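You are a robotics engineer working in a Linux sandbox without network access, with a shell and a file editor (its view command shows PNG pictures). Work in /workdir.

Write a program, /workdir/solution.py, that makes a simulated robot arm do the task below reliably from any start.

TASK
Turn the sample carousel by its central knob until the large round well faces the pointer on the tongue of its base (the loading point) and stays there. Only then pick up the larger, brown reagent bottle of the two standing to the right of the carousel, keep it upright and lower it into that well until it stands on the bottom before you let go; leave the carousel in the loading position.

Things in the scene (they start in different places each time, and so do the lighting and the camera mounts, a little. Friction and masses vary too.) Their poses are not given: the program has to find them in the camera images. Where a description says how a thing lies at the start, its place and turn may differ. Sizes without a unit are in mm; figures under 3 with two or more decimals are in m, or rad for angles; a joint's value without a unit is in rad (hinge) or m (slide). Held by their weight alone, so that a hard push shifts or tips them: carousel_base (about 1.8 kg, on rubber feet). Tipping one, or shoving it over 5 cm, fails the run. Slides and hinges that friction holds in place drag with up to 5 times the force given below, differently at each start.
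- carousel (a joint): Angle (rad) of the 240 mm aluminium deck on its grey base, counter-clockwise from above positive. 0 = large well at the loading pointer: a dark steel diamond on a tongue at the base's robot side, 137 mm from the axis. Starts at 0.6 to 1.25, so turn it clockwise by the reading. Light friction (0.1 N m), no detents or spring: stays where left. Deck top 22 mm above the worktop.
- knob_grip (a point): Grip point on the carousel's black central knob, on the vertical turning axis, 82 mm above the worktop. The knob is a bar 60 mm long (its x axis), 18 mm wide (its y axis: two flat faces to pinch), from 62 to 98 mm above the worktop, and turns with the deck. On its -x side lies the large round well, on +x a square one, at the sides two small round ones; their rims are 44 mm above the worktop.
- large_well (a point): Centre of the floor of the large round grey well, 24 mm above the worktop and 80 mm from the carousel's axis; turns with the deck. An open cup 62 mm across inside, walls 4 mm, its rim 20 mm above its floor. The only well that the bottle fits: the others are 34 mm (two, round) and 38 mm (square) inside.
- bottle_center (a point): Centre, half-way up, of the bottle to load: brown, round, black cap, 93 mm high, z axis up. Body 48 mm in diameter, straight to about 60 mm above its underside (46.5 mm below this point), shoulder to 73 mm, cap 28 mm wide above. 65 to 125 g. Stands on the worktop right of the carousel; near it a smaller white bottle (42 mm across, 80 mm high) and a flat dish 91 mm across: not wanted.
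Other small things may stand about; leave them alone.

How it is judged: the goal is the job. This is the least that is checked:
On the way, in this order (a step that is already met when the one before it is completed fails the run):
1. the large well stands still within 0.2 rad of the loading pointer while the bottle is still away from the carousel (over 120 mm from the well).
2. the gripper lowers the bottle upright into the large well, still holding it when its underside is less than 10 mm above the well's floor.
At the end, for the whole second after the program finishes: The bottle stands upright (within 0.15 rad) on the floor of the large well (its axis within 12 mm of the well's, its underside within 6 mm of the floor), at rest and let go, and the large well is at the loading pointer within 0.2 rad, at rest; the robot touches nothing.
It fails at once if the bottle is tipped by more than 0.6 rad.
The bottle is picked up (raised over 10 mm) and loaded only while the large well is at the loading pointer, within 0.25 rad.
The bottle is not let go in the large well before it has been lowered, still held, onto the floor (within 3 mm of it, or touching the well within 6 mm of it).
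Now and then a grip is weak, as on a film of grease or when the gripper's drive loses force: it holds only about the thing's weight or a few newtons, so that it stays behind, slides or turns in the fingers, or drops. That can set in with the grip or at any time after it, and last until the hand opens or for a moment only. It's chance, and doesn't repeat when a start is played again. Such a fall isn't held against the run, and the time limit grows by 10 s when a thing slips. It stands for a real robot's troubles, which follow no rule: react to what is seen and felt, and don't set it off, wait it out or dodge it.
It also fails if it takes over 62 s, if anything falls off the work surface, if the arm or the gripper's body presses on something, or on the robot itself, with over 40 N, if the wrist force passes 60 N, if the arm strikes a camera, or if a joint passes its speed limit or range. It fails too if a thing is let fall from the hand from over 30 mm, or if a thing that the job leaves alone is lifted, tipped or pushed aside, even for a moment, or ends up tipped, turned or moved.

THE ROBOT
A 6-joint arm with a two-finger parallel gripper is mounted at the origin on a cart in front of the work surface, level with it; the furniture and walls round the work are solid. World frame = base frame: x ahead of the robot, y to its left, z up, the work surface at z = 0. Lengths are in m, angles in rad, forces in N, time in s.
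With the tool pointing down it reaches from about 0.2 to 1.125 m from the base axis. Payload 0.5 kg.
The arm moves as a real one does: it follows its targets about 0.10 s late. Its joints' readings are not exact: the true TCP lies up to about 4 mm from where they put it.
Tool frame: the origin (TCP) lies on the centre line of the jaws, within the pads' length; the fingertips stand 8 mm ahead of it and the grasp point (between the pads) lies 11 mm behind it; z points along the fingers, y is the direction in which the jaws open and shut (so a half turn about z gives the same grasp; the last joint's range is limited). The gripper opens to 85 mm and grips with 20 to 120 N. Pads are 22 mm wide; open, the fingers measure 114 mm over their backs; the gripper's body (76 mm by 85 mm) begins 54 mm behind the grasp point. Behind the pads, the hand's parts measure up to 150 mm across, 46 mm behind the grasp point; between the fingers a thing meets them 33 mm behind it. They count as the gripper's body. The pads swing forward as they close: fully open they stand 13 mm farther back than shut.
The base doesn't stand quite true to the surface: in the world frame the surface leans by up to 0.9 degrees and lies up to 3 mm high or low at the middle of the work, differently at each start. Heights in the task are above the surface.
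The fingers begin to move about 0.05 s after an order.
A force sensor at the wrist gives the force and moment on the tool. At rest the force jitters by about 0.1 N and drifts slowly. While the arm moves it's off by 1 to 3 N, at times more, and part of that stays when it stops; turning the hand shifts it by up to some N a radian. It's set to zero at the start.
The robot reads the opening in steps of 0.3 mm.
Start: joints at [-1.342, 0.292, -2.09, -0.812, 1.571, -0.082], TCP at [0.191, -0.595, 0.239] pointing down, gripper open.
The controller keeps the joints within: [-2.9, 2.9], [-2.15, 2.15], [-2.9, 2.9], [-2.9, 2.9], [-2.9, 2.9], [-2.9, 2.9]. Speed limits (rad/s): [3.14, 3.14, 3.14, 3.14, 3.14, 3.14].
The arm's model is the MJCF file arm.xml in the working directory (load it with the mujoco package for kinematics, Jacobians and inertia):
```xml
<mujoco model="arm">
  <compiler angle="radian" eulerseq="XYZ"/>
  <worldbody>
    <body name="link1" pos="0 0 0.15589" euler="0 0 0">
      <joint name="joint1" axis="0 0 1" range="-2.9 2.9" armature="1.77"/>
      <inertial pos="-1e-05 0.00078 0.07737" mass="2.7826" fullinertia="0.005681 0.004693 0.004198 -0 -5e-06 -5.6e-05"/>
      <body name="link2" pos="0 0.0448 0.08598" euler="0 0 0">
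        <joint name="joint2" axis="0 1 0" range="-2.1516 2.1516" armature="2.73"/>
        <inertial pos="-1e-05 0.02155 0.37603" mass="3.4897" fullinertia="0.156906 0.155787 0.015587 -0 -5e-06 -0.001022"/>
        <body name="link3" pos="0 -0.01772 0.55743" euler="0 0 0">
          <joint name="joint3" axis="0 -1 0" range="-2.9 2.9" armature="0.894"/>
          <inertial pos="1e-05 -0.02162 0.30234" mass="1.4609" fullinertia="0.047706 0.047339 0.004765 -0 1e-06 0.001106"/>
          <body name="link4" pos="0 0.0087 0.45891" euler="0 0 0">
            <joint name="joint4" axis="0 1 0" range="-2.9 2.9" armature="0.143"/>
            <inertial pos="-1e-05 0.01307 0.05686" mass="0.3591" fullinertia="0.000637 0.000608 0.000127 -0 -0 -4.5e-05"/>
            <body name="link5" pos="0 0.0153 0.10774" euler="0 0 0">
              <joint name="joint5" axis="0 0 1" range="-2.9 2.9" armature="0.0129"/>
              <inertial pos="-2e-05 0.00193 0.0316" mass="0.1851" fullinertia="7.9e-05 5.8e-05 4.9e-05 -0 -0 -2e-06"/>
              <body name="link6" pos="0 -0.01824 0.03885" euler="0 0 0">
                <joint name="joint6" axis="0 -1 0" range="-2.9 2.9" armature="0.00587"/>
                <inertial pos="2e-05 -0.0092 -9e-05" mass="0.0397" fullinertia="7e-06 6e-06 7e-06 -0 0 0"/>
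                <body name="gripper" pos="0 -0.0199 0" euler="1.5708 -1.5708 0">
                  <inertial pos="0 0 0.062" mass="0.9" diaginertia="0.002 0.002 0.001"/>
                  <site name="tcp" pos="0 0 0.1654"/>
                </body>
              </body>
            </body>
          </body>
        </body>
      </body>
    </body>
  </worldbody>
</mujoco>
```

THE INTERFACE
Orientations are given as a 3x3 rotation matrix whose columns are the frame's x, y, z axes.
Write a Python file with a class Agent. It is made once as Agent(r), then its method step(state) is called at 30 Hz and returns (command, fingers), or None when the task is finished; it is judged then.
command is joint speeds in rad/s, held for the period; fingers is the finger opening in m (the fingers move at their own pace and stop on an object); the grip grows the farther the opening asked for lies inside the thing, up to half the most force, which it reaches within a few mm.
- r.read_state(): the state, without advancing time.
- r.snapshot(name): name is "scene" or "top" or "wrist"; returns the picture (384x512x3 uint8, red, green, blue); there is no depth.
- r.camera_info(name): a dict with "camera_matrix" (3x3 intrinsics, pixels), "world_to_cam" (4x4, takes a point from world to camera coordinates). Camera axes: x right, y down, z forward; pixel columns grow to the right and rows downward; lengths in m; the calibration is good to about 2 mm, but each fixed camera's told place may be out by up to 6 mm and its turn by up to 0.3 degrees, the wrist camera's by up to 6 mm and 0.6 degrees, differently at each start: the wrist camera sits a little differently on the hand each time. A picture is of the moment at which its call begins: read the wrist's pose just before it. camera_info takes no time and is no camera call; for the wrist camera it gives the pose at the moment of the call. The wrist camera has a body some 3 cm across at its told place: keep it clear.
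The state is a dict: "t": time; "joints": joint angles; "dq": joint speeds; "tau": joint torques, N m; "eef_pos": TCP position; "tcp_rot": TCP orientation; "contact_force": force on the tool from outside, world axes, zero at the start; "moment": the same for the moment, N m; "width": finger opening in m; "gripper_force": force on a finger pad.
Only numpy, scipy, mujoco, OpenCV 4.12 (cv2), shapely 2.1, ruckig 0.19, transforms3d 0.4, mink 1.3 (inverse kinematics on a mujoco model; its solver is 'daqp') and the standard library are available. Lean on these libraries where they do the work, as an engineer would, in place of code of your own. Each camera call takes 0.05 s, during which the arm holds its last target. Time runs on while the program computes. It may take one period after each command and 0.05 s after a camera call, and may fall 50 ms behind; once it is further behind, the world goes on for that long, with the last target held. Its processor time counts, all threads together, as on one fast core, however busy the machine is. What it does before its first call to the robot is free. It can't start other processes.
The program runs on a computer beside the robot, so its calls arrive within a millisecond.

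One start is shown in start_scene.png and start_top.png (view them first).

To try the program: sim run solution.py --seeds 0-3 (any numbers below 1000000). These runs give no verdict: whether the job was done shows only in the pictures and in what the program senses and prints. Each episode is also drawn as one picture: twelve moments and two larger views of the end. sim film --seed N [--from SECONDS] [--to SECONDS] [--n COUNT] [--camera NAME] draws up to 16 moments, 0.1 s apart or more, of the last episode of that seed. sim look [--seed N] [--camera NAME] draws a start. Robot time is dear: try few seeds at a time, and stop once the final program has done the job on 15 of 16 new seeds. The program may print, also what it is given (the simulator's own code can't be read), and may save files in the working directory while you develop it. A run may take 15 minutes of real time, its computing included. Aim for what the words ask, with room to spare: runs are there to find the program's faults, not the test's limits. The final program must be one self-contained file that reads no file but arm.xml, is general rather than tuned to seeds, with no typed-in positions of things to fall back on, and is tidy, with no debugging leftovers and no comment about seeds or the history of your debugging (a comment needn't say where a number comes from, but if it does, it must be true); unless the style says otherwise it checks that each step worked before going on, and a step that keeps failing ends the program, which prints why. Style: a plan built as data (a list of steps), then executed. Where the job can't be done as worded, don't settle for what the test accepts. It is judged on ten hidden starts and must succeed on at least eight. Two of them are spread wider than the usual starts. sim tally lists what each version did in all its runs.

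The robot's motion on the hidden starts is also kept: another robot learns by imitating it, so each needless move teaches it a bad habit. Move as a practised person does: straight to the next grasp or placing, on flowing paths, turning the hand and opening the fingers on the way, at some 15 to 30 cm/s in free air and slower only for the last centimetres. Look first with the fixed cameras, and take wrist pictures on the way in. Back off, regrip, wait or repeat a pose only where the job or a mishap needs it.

View /workdir/start_scene.png

View /workdir/start_top.png

```bash
cd /workdir; ls -la; cat arm.xml | head -5; sim --help; sim run --help; sim look --help; sim film --help; nproc; python -V
```

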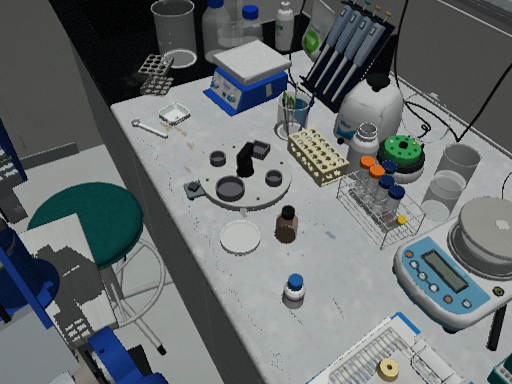

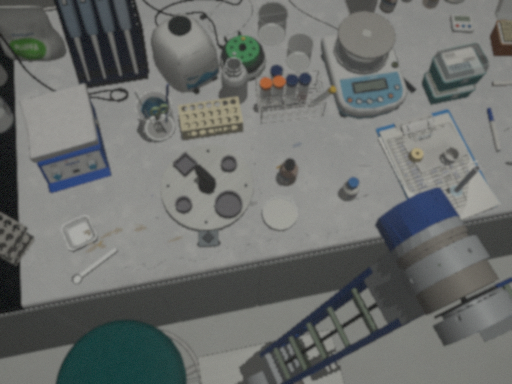

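```text
total 656
drwxr-xr-x  3 agent agent   4096 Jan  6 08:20 .
drwxr-xr-x 23 root  root    4096 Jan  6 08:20 ..
-rw-r--r--  1 agent agent   2062 Jan  1  1970 arm.xml
drwxr-xr-x  2 agent agent   4096 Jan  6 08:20 pics
-rw-r--r--  1 agent agent 355930 Jan  1  1970 start_scene.png
-rw-r--r--  1 agent agent 297100 Jan  1  1970 start_top.png
<mujoco model="arm">
  <compiler angle="radian" eulerseq="XYZ"/>
  <worldbody>
    <body name="link1" pos="0 0 0.15589" euler="0 0 0">
      <joint name="joint1" axis="0 0 1" range="-2.9 2.9" armature="1.77"/>
usage: sim [-h] {run,look,film,tally} ...

positional arguments:
  {run,look,film,tally}

options:
  -h, --help            show this help message and exit
usage: sim run [-h] [--seeds SEEDS] [--film] program

positional arguments:
  program

options:
  -h, --help     show this help message and exit
  --seeds SEEDS
  --film
usage: sim look [-h] [--seed SEED] [--camera CAMERA]

options:
  -h, --help       show this help message and exit
  --seed SEED
  --camera CAMERA
usage: sim film [-h] [--seed SEED] [--from START] [--to STOP] [--n N]
                [--camera CAMERA]

options:
  -h, --help       show this help message and exit
  --seed SEED
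  --from START
  --to STOP
  --n N
  --camera CAMERA
4
Python 3.13.15
```

```bash
cd /workdir; mkdir -p data; cat > cap.py <<'E'
import numpy as np, pickle, time, os
class Agent:
    def __init__(s,r):
        s.r=r
    def step(s,st):
        d={'st':st}
        for n in ('scene','top','wrist'):
            d[n]=(s.r.snapshot(n),s.r.camera_info(n))
        d['top2']=s.r.snapshot('top')
        fn='data/cap_%d.pkl'%(time.time()*1000)
        pickle.dump(d,open(fn,'wb'))
        print(fn)
        np.set_printoptions(precision=4,suppress=True)
        print(st)
        for n in ('scene','top','wrist'): print(n,d[n][1])
        return None
E
sim run cap.py --seeds 0-1; ls data pics; sim tally
```

```text
seed 0: ran (1.5 s)
  peaks (forces smoothed over 0.04 s; joint_speed as a share of its limit): {'wrist_N': 0.14, 'joint_speed': 0.0}
  printed:
    data/cap_1799223698678.pkl
    {'t': 0.0, 'joints': array([-1.3418,  0.2927, -2.0916, -0.8111,  1.5708, -0.0818]), 'dq': array([ 0.0003, -0.0002, -0.0018, -0.0022, -0.0009,  0.    ]), 'tau': array([ -0.0364, -22.6059,  13.423 ,  -1.7823,  -0.0018,   0.0061]), 'eef_pos': array([ 0.191 , -0.5943,  0.2382]), 'tcp_rot': array([[ 0.3058, -0.9521, -0.0006],
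           [-0.9521, -0.3058,  0.0024],
           [-0.0024, -0.0002, -1.    ]]), 'contact_force': array([0., 0., 0.]), 'moment': array([-0.0001, -0.0008,  0.0005]), 'gripper_force': 0.0, 'width': 0.085492}
    scene {'camera_matrix': array([[431.4352,   0.    , 255.6593],
           [  0.    , 431.4352, 186.8178],
           [  0.    ,   0.    ,   1.    ]]), 'world_to_cam': array([[ 0.8397, -0.5423, -0.0287, -0.4718],
           [-0.4071, -0.5935, -0.6943,  0.2234],
           [ 0.3595,  0.5947, -0.7191,  0.8896],
           [ 0.    ,  0.    ,  0.    ,  1.    ]])}
    top {'camera_matrix': array([[537.0111,   0.    , 254.1475],
           [  0.    , 537.0111, 182.9643],
           [  0.    ,   0.    ,   1.    ]]), 'world_to_cam': array([[-0.2516, -0.9678, -0.0053,  0.088 ],
           [-0.8857,  0.2325, -0.4019,  0.527 ],
           [ 0.3902, -0.0964, -0.9157,  1.1789],
           [ 0.    ,  0.    ,  0.    ,  1.    ]])}
    wrist {'camera_matrix': array([[266.6917,   0.    , 259.8449],
           [  0.    , 266.6917, 191.315 ],
           [  0.    ,   0.    ,   1.    ]]), 'world_to_cam': array([[-0.9523, -0.3051, -0.0008,  0.0051],
           [-0.2922,  0.9112,  0.2905,  0.5611],
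           [-0.0879,  0.2769, -0.9569,  0.5604],
           [ 0.    ,  0.    ,  0.    ,  1.    ]])}
seed 1: ran (1.5 s)
  peaks (forces smoothed over 0.04 s; joint_speed as a share of its limit): {'wrist_N': 0.15, 'joint_speed': 0.0}
  printed:
    data/cap_1799223698843.pkl
    {'t': 0.0, 'joints': array([-1.3418,  0.2927, -2.0916, -0.8111,  1.5708, -0.0818]), 'dq': array([-0.    ,  0.0006, -0.002 , -0.0007,  0.0011,  0.0015]), 'tau': array([  0.2329, -22.7649,  13.3455,  -1.7758,   0.0264,   0.0141]), 'eef_pos': array([ 0.191 , -0.5943,  0.2382]), 'tcp_rot': array([[ 0.3058, -0.9521, -0.0006],
           [-0.9521, -0.3058,  0.0024],
           [-0.0025, -0.0002, -1.    ]]), 'contact_force': array([0., 0., 0.]), 'moment': array([0.0093, 0.0062, 0.0035]), 'gripper_force': 0.0, 'width': 0.085492}
    scene {'camera_matrix': array([[431.4352,   0.    , 255.6593],
           [  0.    , 431.4352, 186.8178],
           [  0.    ,   0.    ,   1.    ]]), 'world_to_cam': array([[ 0.8397, -0.5429, -0.0124, -0.4925],
           [-0.4002, -0.6032, -0.6899,  0.2447],
           [ 0.367 ,  0.5843, -0.7238,  0.8676],
           [ 0.    ,  0.    ,  0.    ,  1.    ]])}
    top {'camera_matrix': array([[537.0111,   0.    , 254.1475],
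           [  0.    , 537.0111, 182.9643],
           [  0.    ,   0.    ,   1.    ]]), 'world_to_cam': array([[-0.3073, -0.9516, -0.0057,  0.0946],
           [-0.882 ,  0.2871, -0.3737,  0.4986],
           [ 0.3572, -0.1098, -0.9275,  1.1884],
           [ 0.    ,  0.    ,  0.    ,  1.    ]])}
    wrist {'camera_matrix': array([[266.6917,   0.    , 259.8449],
           [  0.    , 266.6917, 191.315 ],
           [  0.    ,   0.    ,   1.    ]]), 'world_to_cam': array([[-0.9523, -0.3051, -0.0008,  0.0051],
           [-0.2922,  0.9112,  0.2905,  0.5611],
           [-0.0879,  0.2769, -0.9569,  0.5604],
           [ 0.    ,  0.    ,  0.    ,  1.    ]])}
2 run
data:
cap_1799223698678.pkl
cap_1799223698843.pkl

pics:
version 1, cap.py: 2 runs, on seeds 0-1; peak wrist force 0 N, highest fall 0 mm, largest shift of a thing to be left alone 0 mm
The program as it stands hasn't run.
```

```bash
cd /workdir; sed -i '/print(st)/d;/for n in (.scene.,.top.,.wrist.): print/d' cap.py; sim run cap.py --seeds 2-11 | grep -c ran; cat > v.py <<'E'
import pickle,glob,cv2,numpy as np
fs=sorted(glob.glob('data/cap_*.pkl'))
D=[pickle.load(open(f,'rb')) for f in fs]
for n in ('scene','top'):
    ims=[d[n][0][:,:,::-1] for d in D]
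    cv2.imwrite(f'm_{n}.png',np.vstack([np.hstack(ims[i:i+3]) for i in range(0,12,3)]))
cv2.imwrite('w.png',np.hstack([D[0]['wrist'][0],D[1]['wrist'][0]])[:,:,::-1])
d=D[0];st=d['st'];T=np.eye(4);T[:3,:3]=st['tcp_rot'];T[:3,3]=st['eef_pos']
np.set_printoptions(precision=4,suppress=True)
print(np.linalg.inv(T)@np.linalg.inv(d['wrist'][1]['world_to_cam']))
for n in ('scene','top'):print(np.linalg.inv(d[n][1]['world_to_cam']))
E
python v.py; ls pics
```

View /workdir/m_scene.png

View /workdir/m_top.png

View /workdir/w.png

```text
10
[[-0.0008 -0.9576 -0.2882  0.0751]
 [ 1.     -0.0006 -0.0008 -0.0042]
 [ 0.0006 -0.2882  0.9576 -0.1352]
 [ 0.      0.      0.      1.    ]]
[[ 0.8397 -0.4071  0.3595  0.1673]
 [-0.5423 -0.5935  0.5947 -0.6523]
 [-0.0287 -0.6943 -0.7191  0.7813]
 [ 0.      0.      0.      1.    ]]
[[-0.2516 -0.8857  0.3902  0.0289]
 [-0.9678  0.2325 -0.0964  0.0763]
 [-0.0053 -0.4019 -0.9157  1.2917]
 [ 0.      0.      0.      1.    ]]
```

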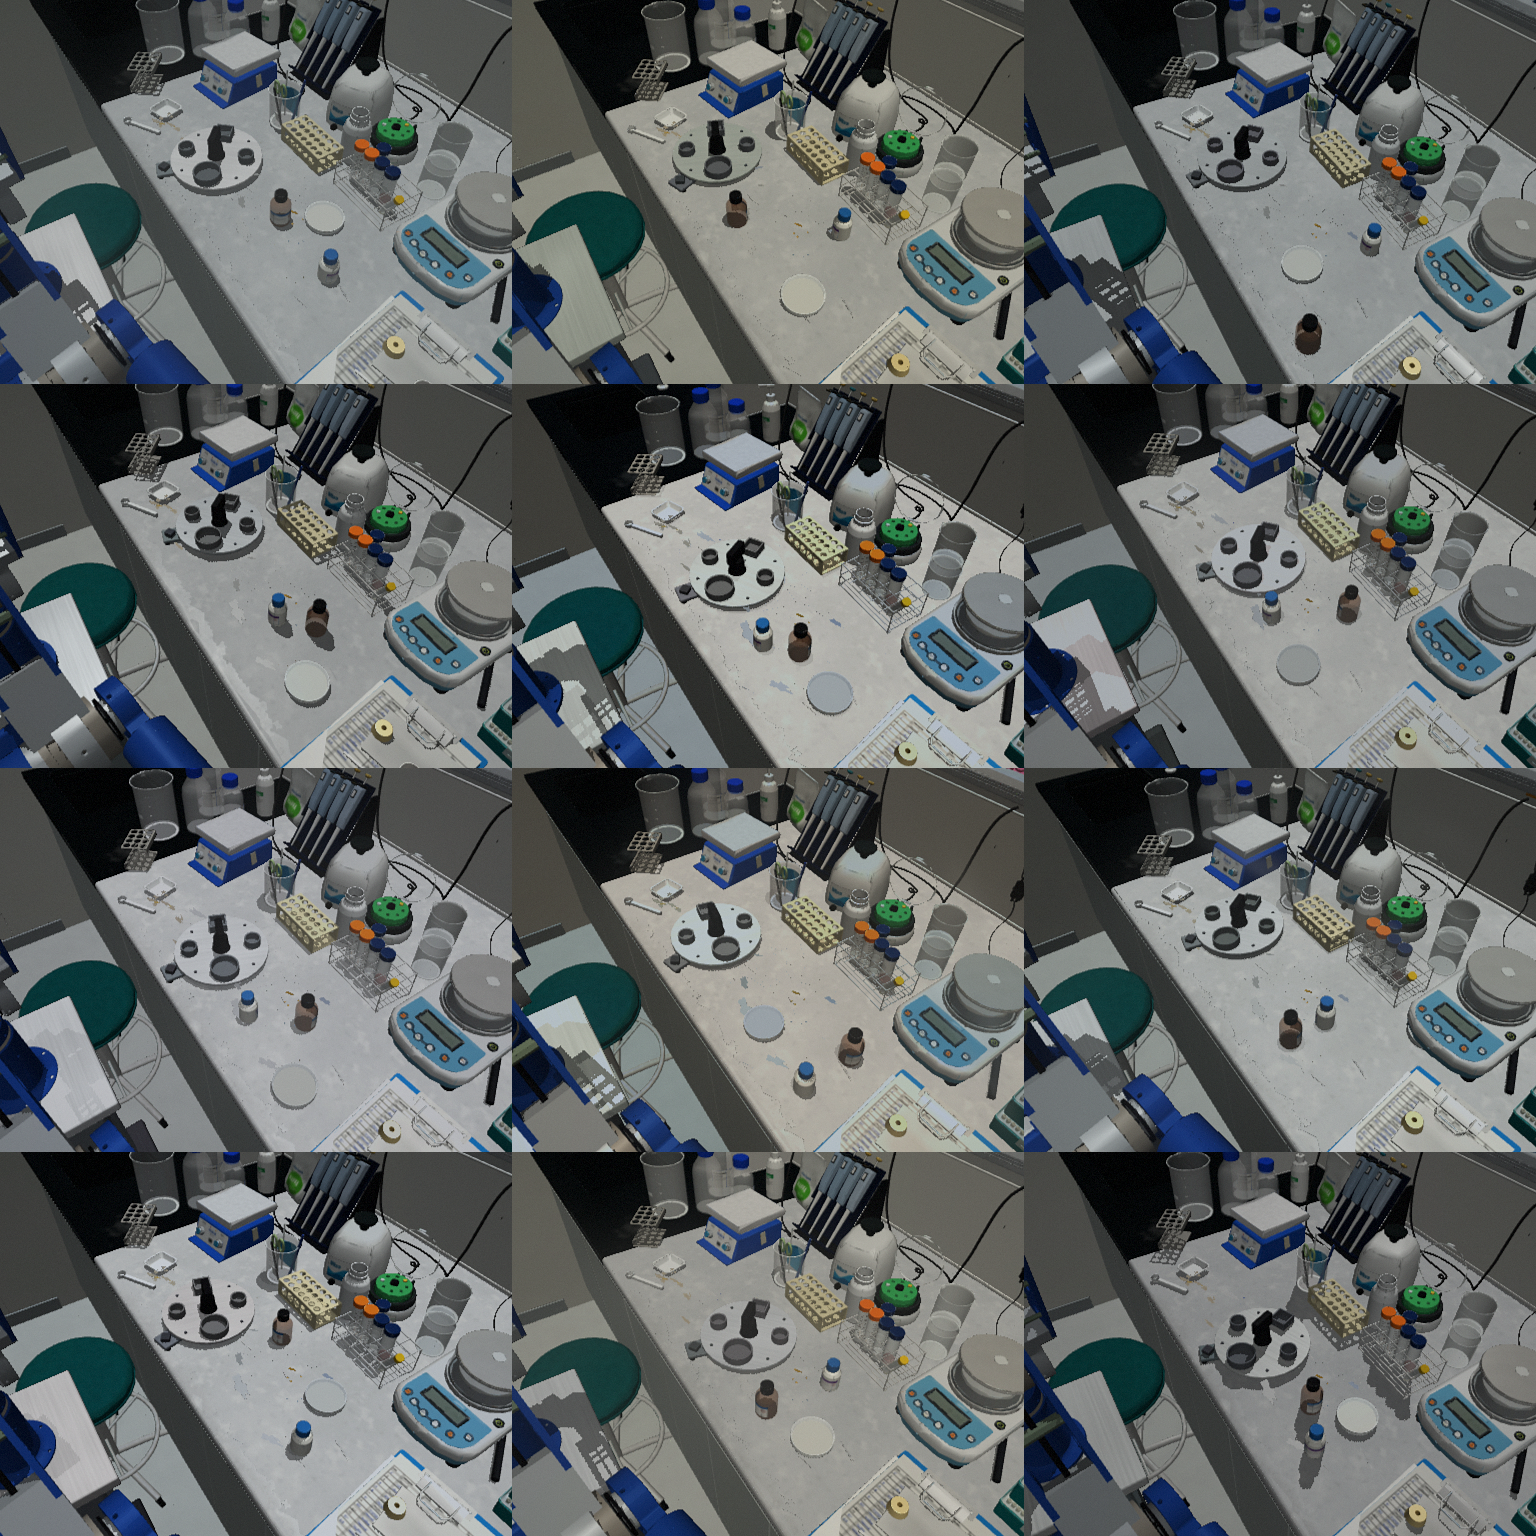

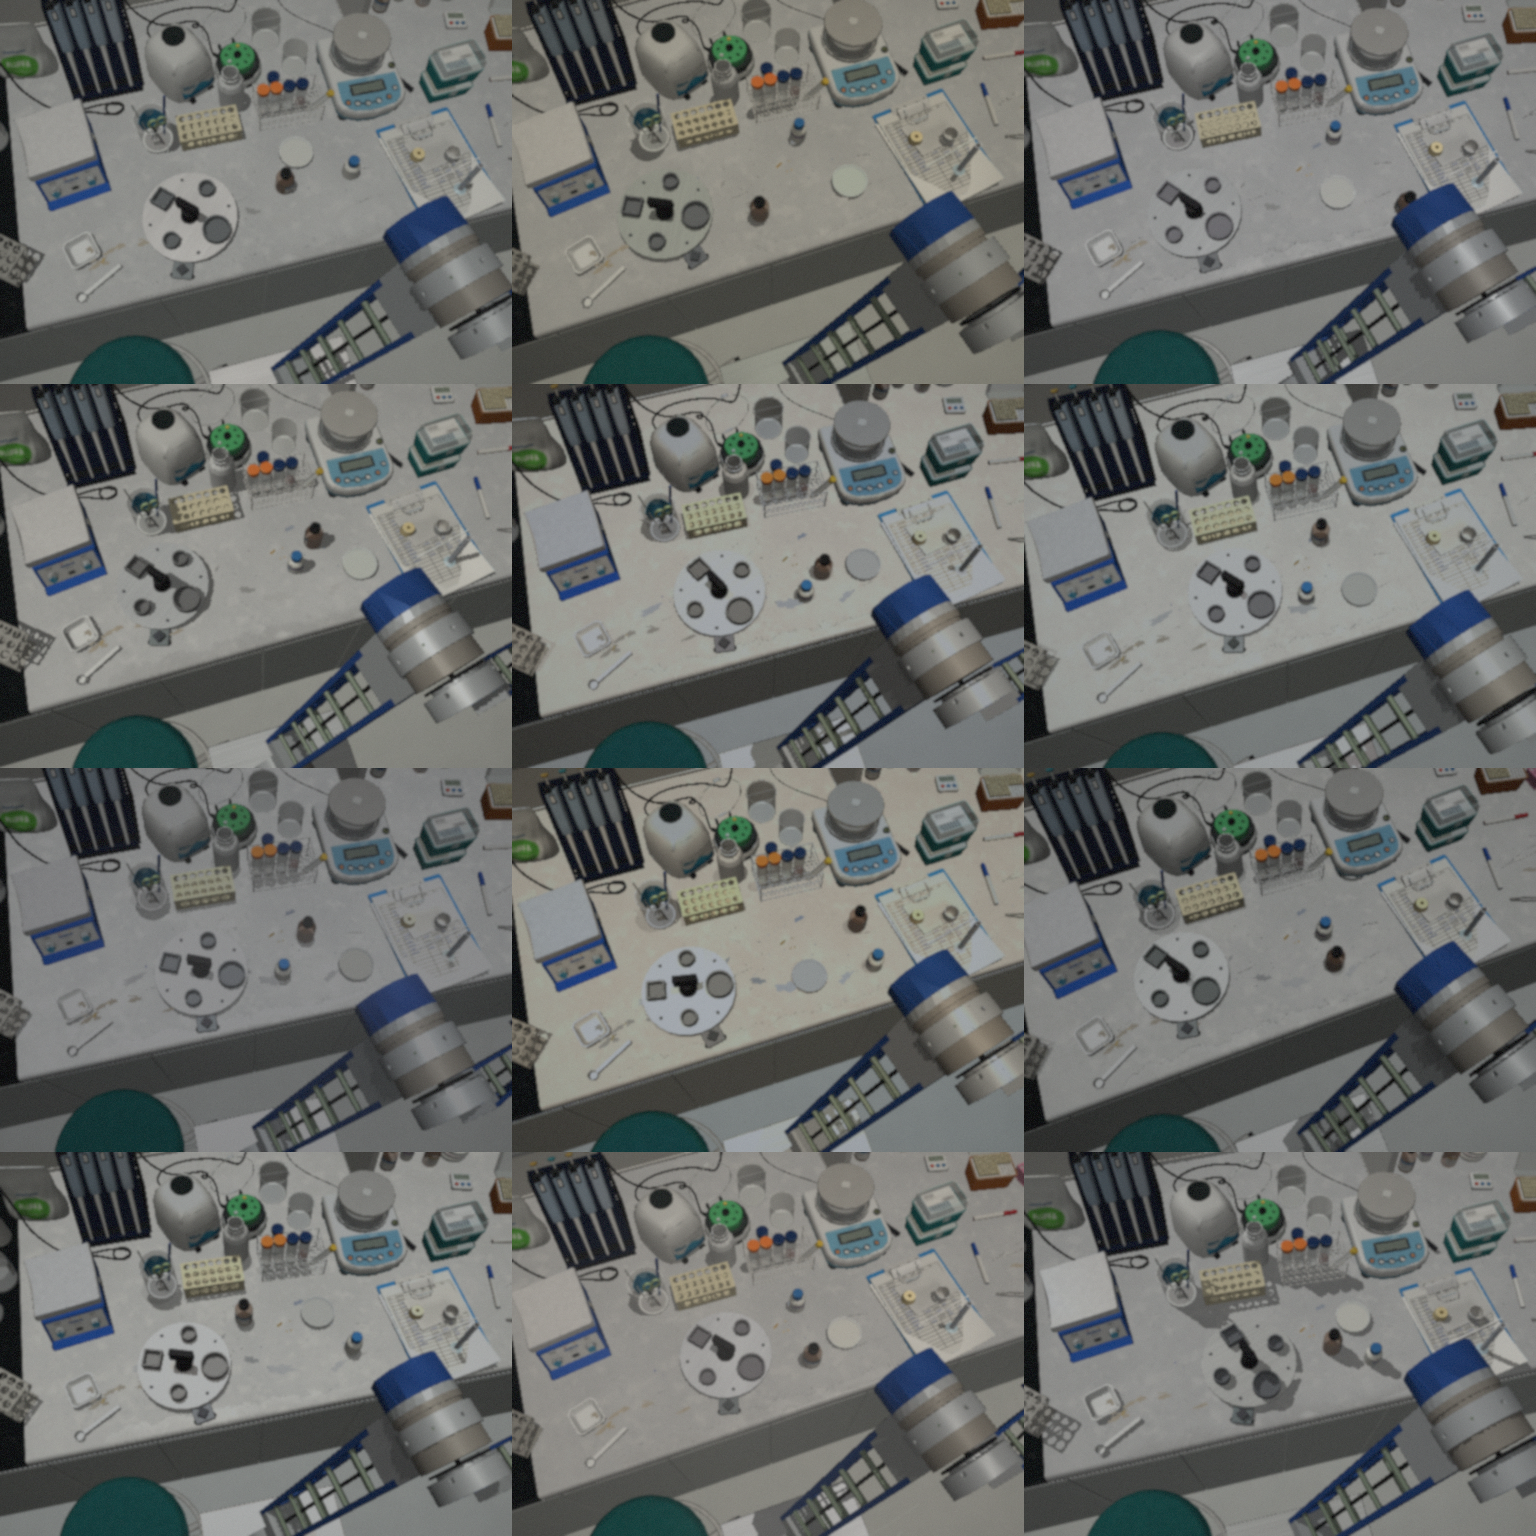

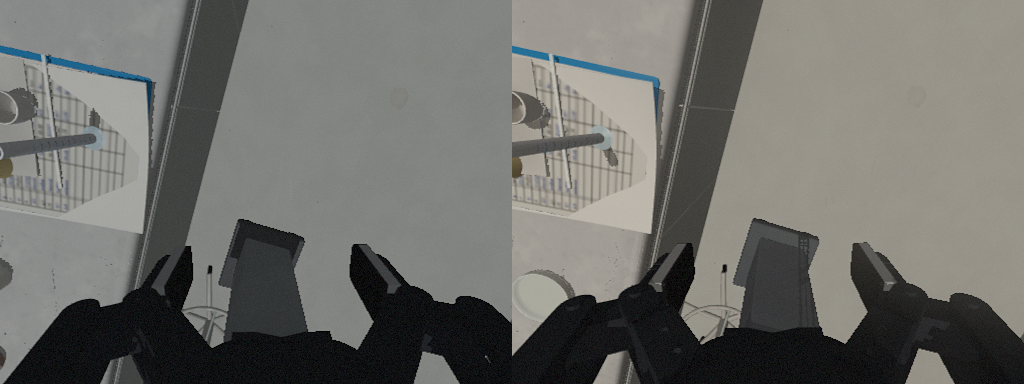

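```bash
cd /workdir; cat > v2.py <<'E'
import pickle,glob,cv2,numpy as np
fs=sorted(glob.glob('data/cap_*.pkl'))
D=[pickle.load(open(f,'rb')) for f in fs]
def rect(im,ci,z,x0=1.0,y0=0.5,res=0.001,W=1100,H=750):
    P=ci['camera_matrix']@ci['world_to_cam'][:3]
    A=np.array([[0,-res,x0],[-res,0,y0],[0,0,z],[0,0,1]])
    return cv2.warpPerspective(im,P@A,(W,H),flags=cv2.INTER_CUBIC|cv2.WARP_INVERSE_MAP)
o=[]
for n in ('scene','top'):
    im=rect(*D[0][n],0.0)[:,:,::-1].copy()
    for x in np.arange(.3,1,.1):
        cv2.line(im,(0,int((1-x)*1000)),(1100,int((1-x)*1000)),(0,255,255));cv2.putText(im,'%.1f'%x,(0,int((1-x)*1000)),0,.5,(0,0,255))
    for y in np.arange(-.5,.5,.1):
        cv2.line(im,(int((.5-y)*1000),0),(int((.5-y)*1000),750),(0,255,255));cv2.putText(im,'%.1f'%y,(int((.5-y)*1000),20),0,.5,(0,0,255))
    o.append(im)
cv2.imwrite('r.png',np.vstack(o))
o=[cv2.resize(D[i]['scene'][0][105:265,140:340,::-1],None,fx=4,fy=4,interpolation=cv2.INTER_CUBIC) for i in (0,1,7,11)]
cv2.imwrite('z.png',np.vstack([np.hstack(o[:2]),np.hstack(o[2:])]))
E
python v2.py
```

View /workdir/r.png

View /workdir/z.png

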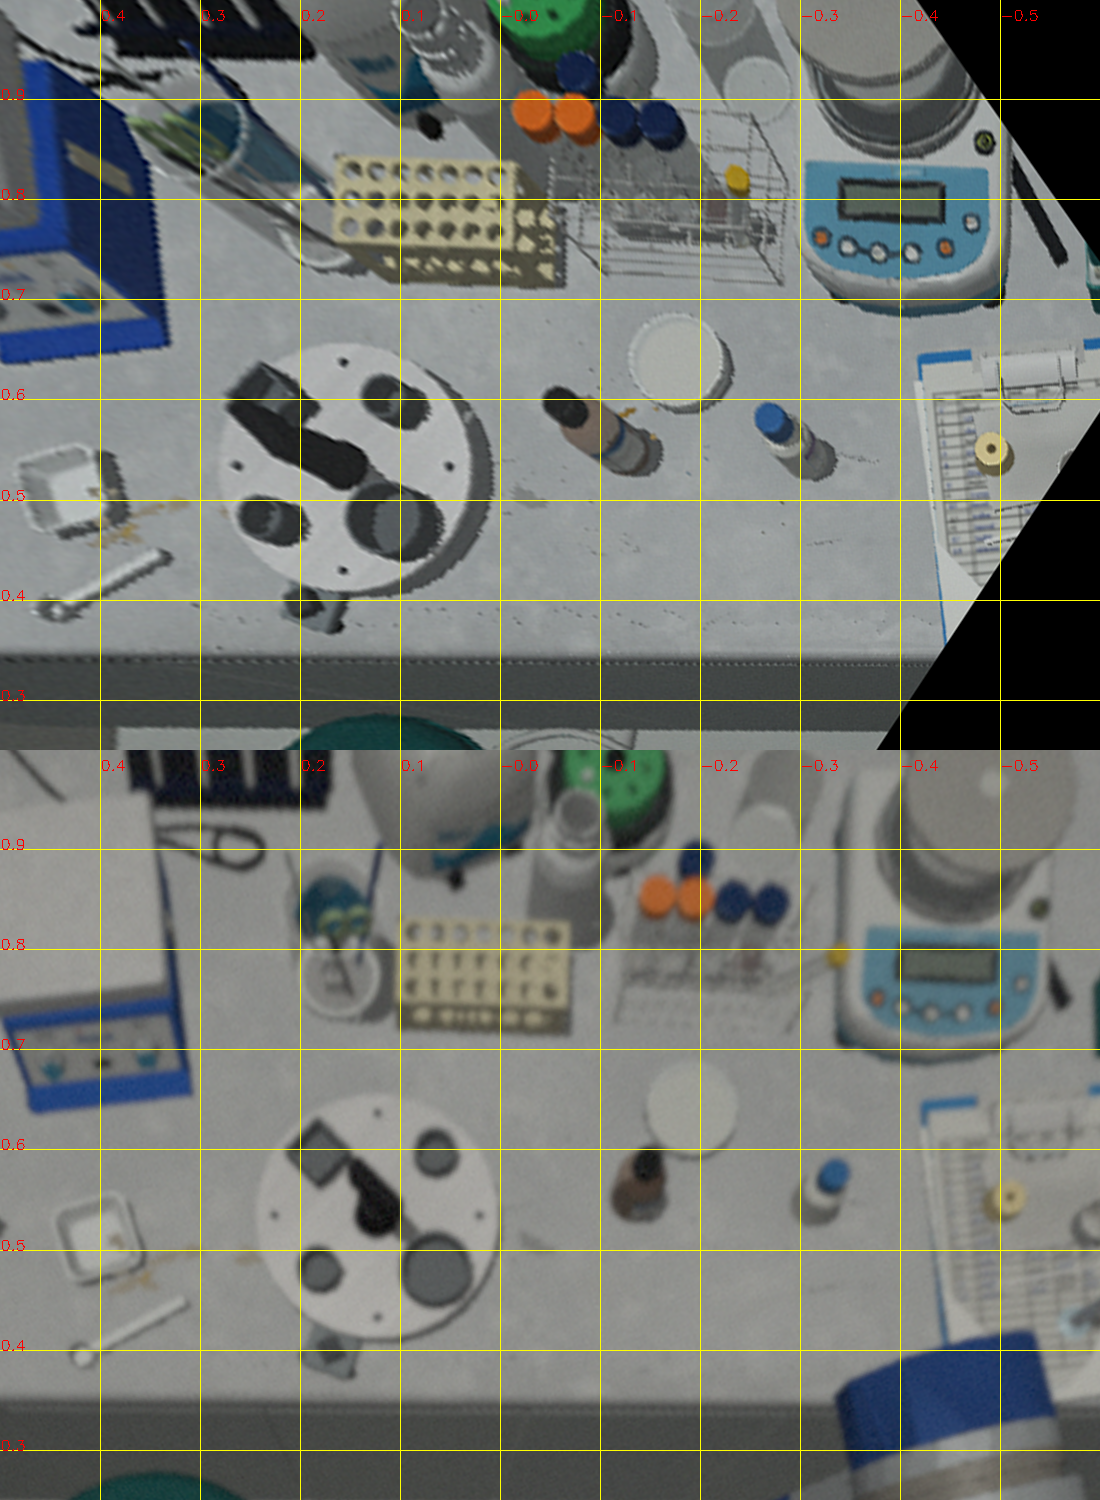

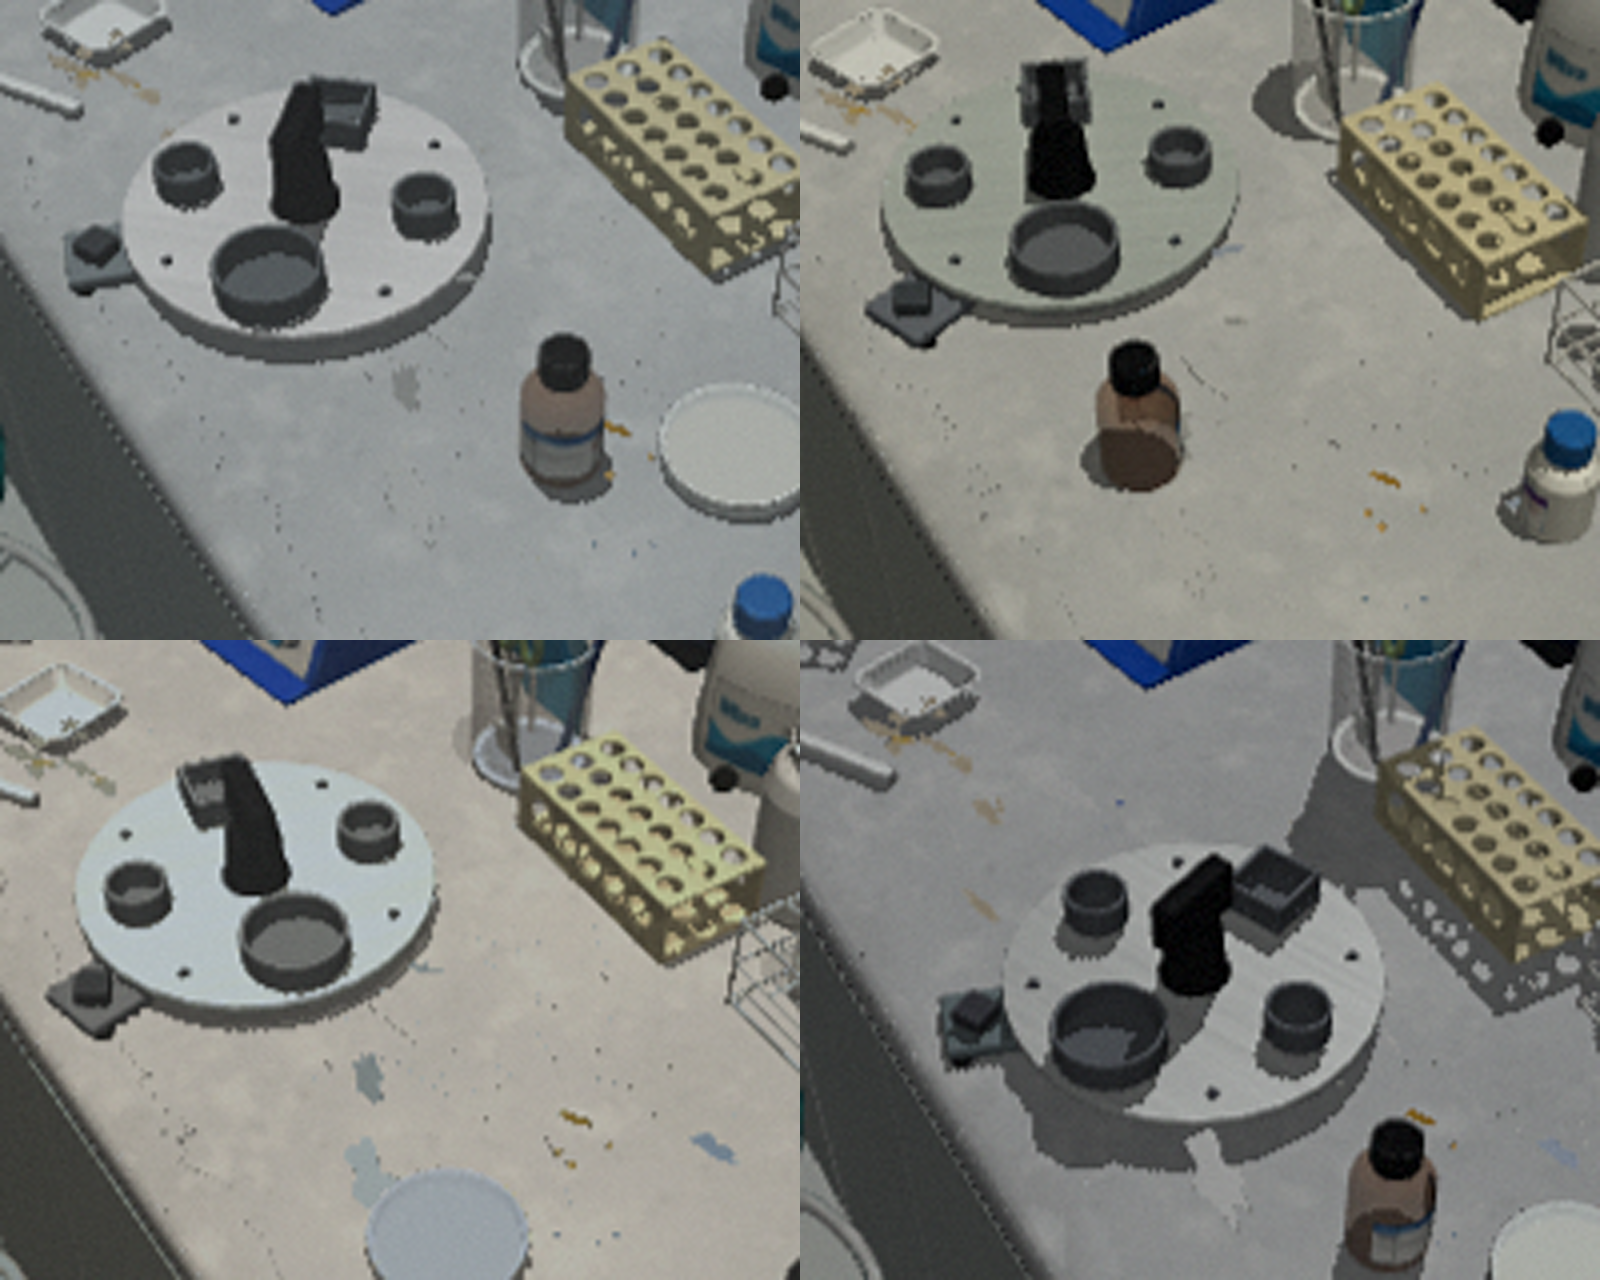

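```bash
cd /workdir; cat > v3.py <<'E'
import pickle,glob,cv2,numpy as np
fs=sorted(glob.glob('data/cap_*.pkl'))
D=[pickle.load(open(f,'rb')) for f in fs]
o=[]
for d in [D[i] for i in (0,1,4,6)]:
    st=d['st'];T=np.eye(4);T[:3,:3]=st['tcp_rot'];T[:3,3]=st['eef_pos']
    ci=d['wrist'][1];P=ci['camera_matrix']@(ci['world_to_cam']@T)[:3]
    im=(255*(d['wrist'][0][220:320,120:440,::-1]/255.)**.6).astype(np.uint8)
    im=cv2.resize(im,None,fx=5,fy=5,interpolation=cv2.INTER_CUBIC)
    for s in (-1,1):
        p=np.array([[x,s*st['width']/2,z,1] for x,z in ((.011,-.005),(-.011,-.005),(-.011,-.0425),(.011,-.0425))])@P.T
        p=(p[:,:2]/p[:,2:]-[120,220]+.5)*5
        cv2.polylines(im,[p.astype(np.int32)],True,(0,0,255))
    o.append(im)
cv2.imwrite('z.png',np.vstack(o))
print([d['st']['width'] for d in D])
o=[d['wrist'][0][200:,100:460,::-1] for d in D]
cv2.imwrite('w.png',np.vstack([np.hstack(o[i:i+3]) for i in range(0,12,3)]))
E
python v3.py
```

View /workdir/z.png

View /workdir/w.png

```text
[0.085492, 0.085492, 0.085492, 0.085492, 0.085492, 0.085492, 0.085492, 0.085492, 0.085492, 0.085492, 0.085492, 0.085492]
```

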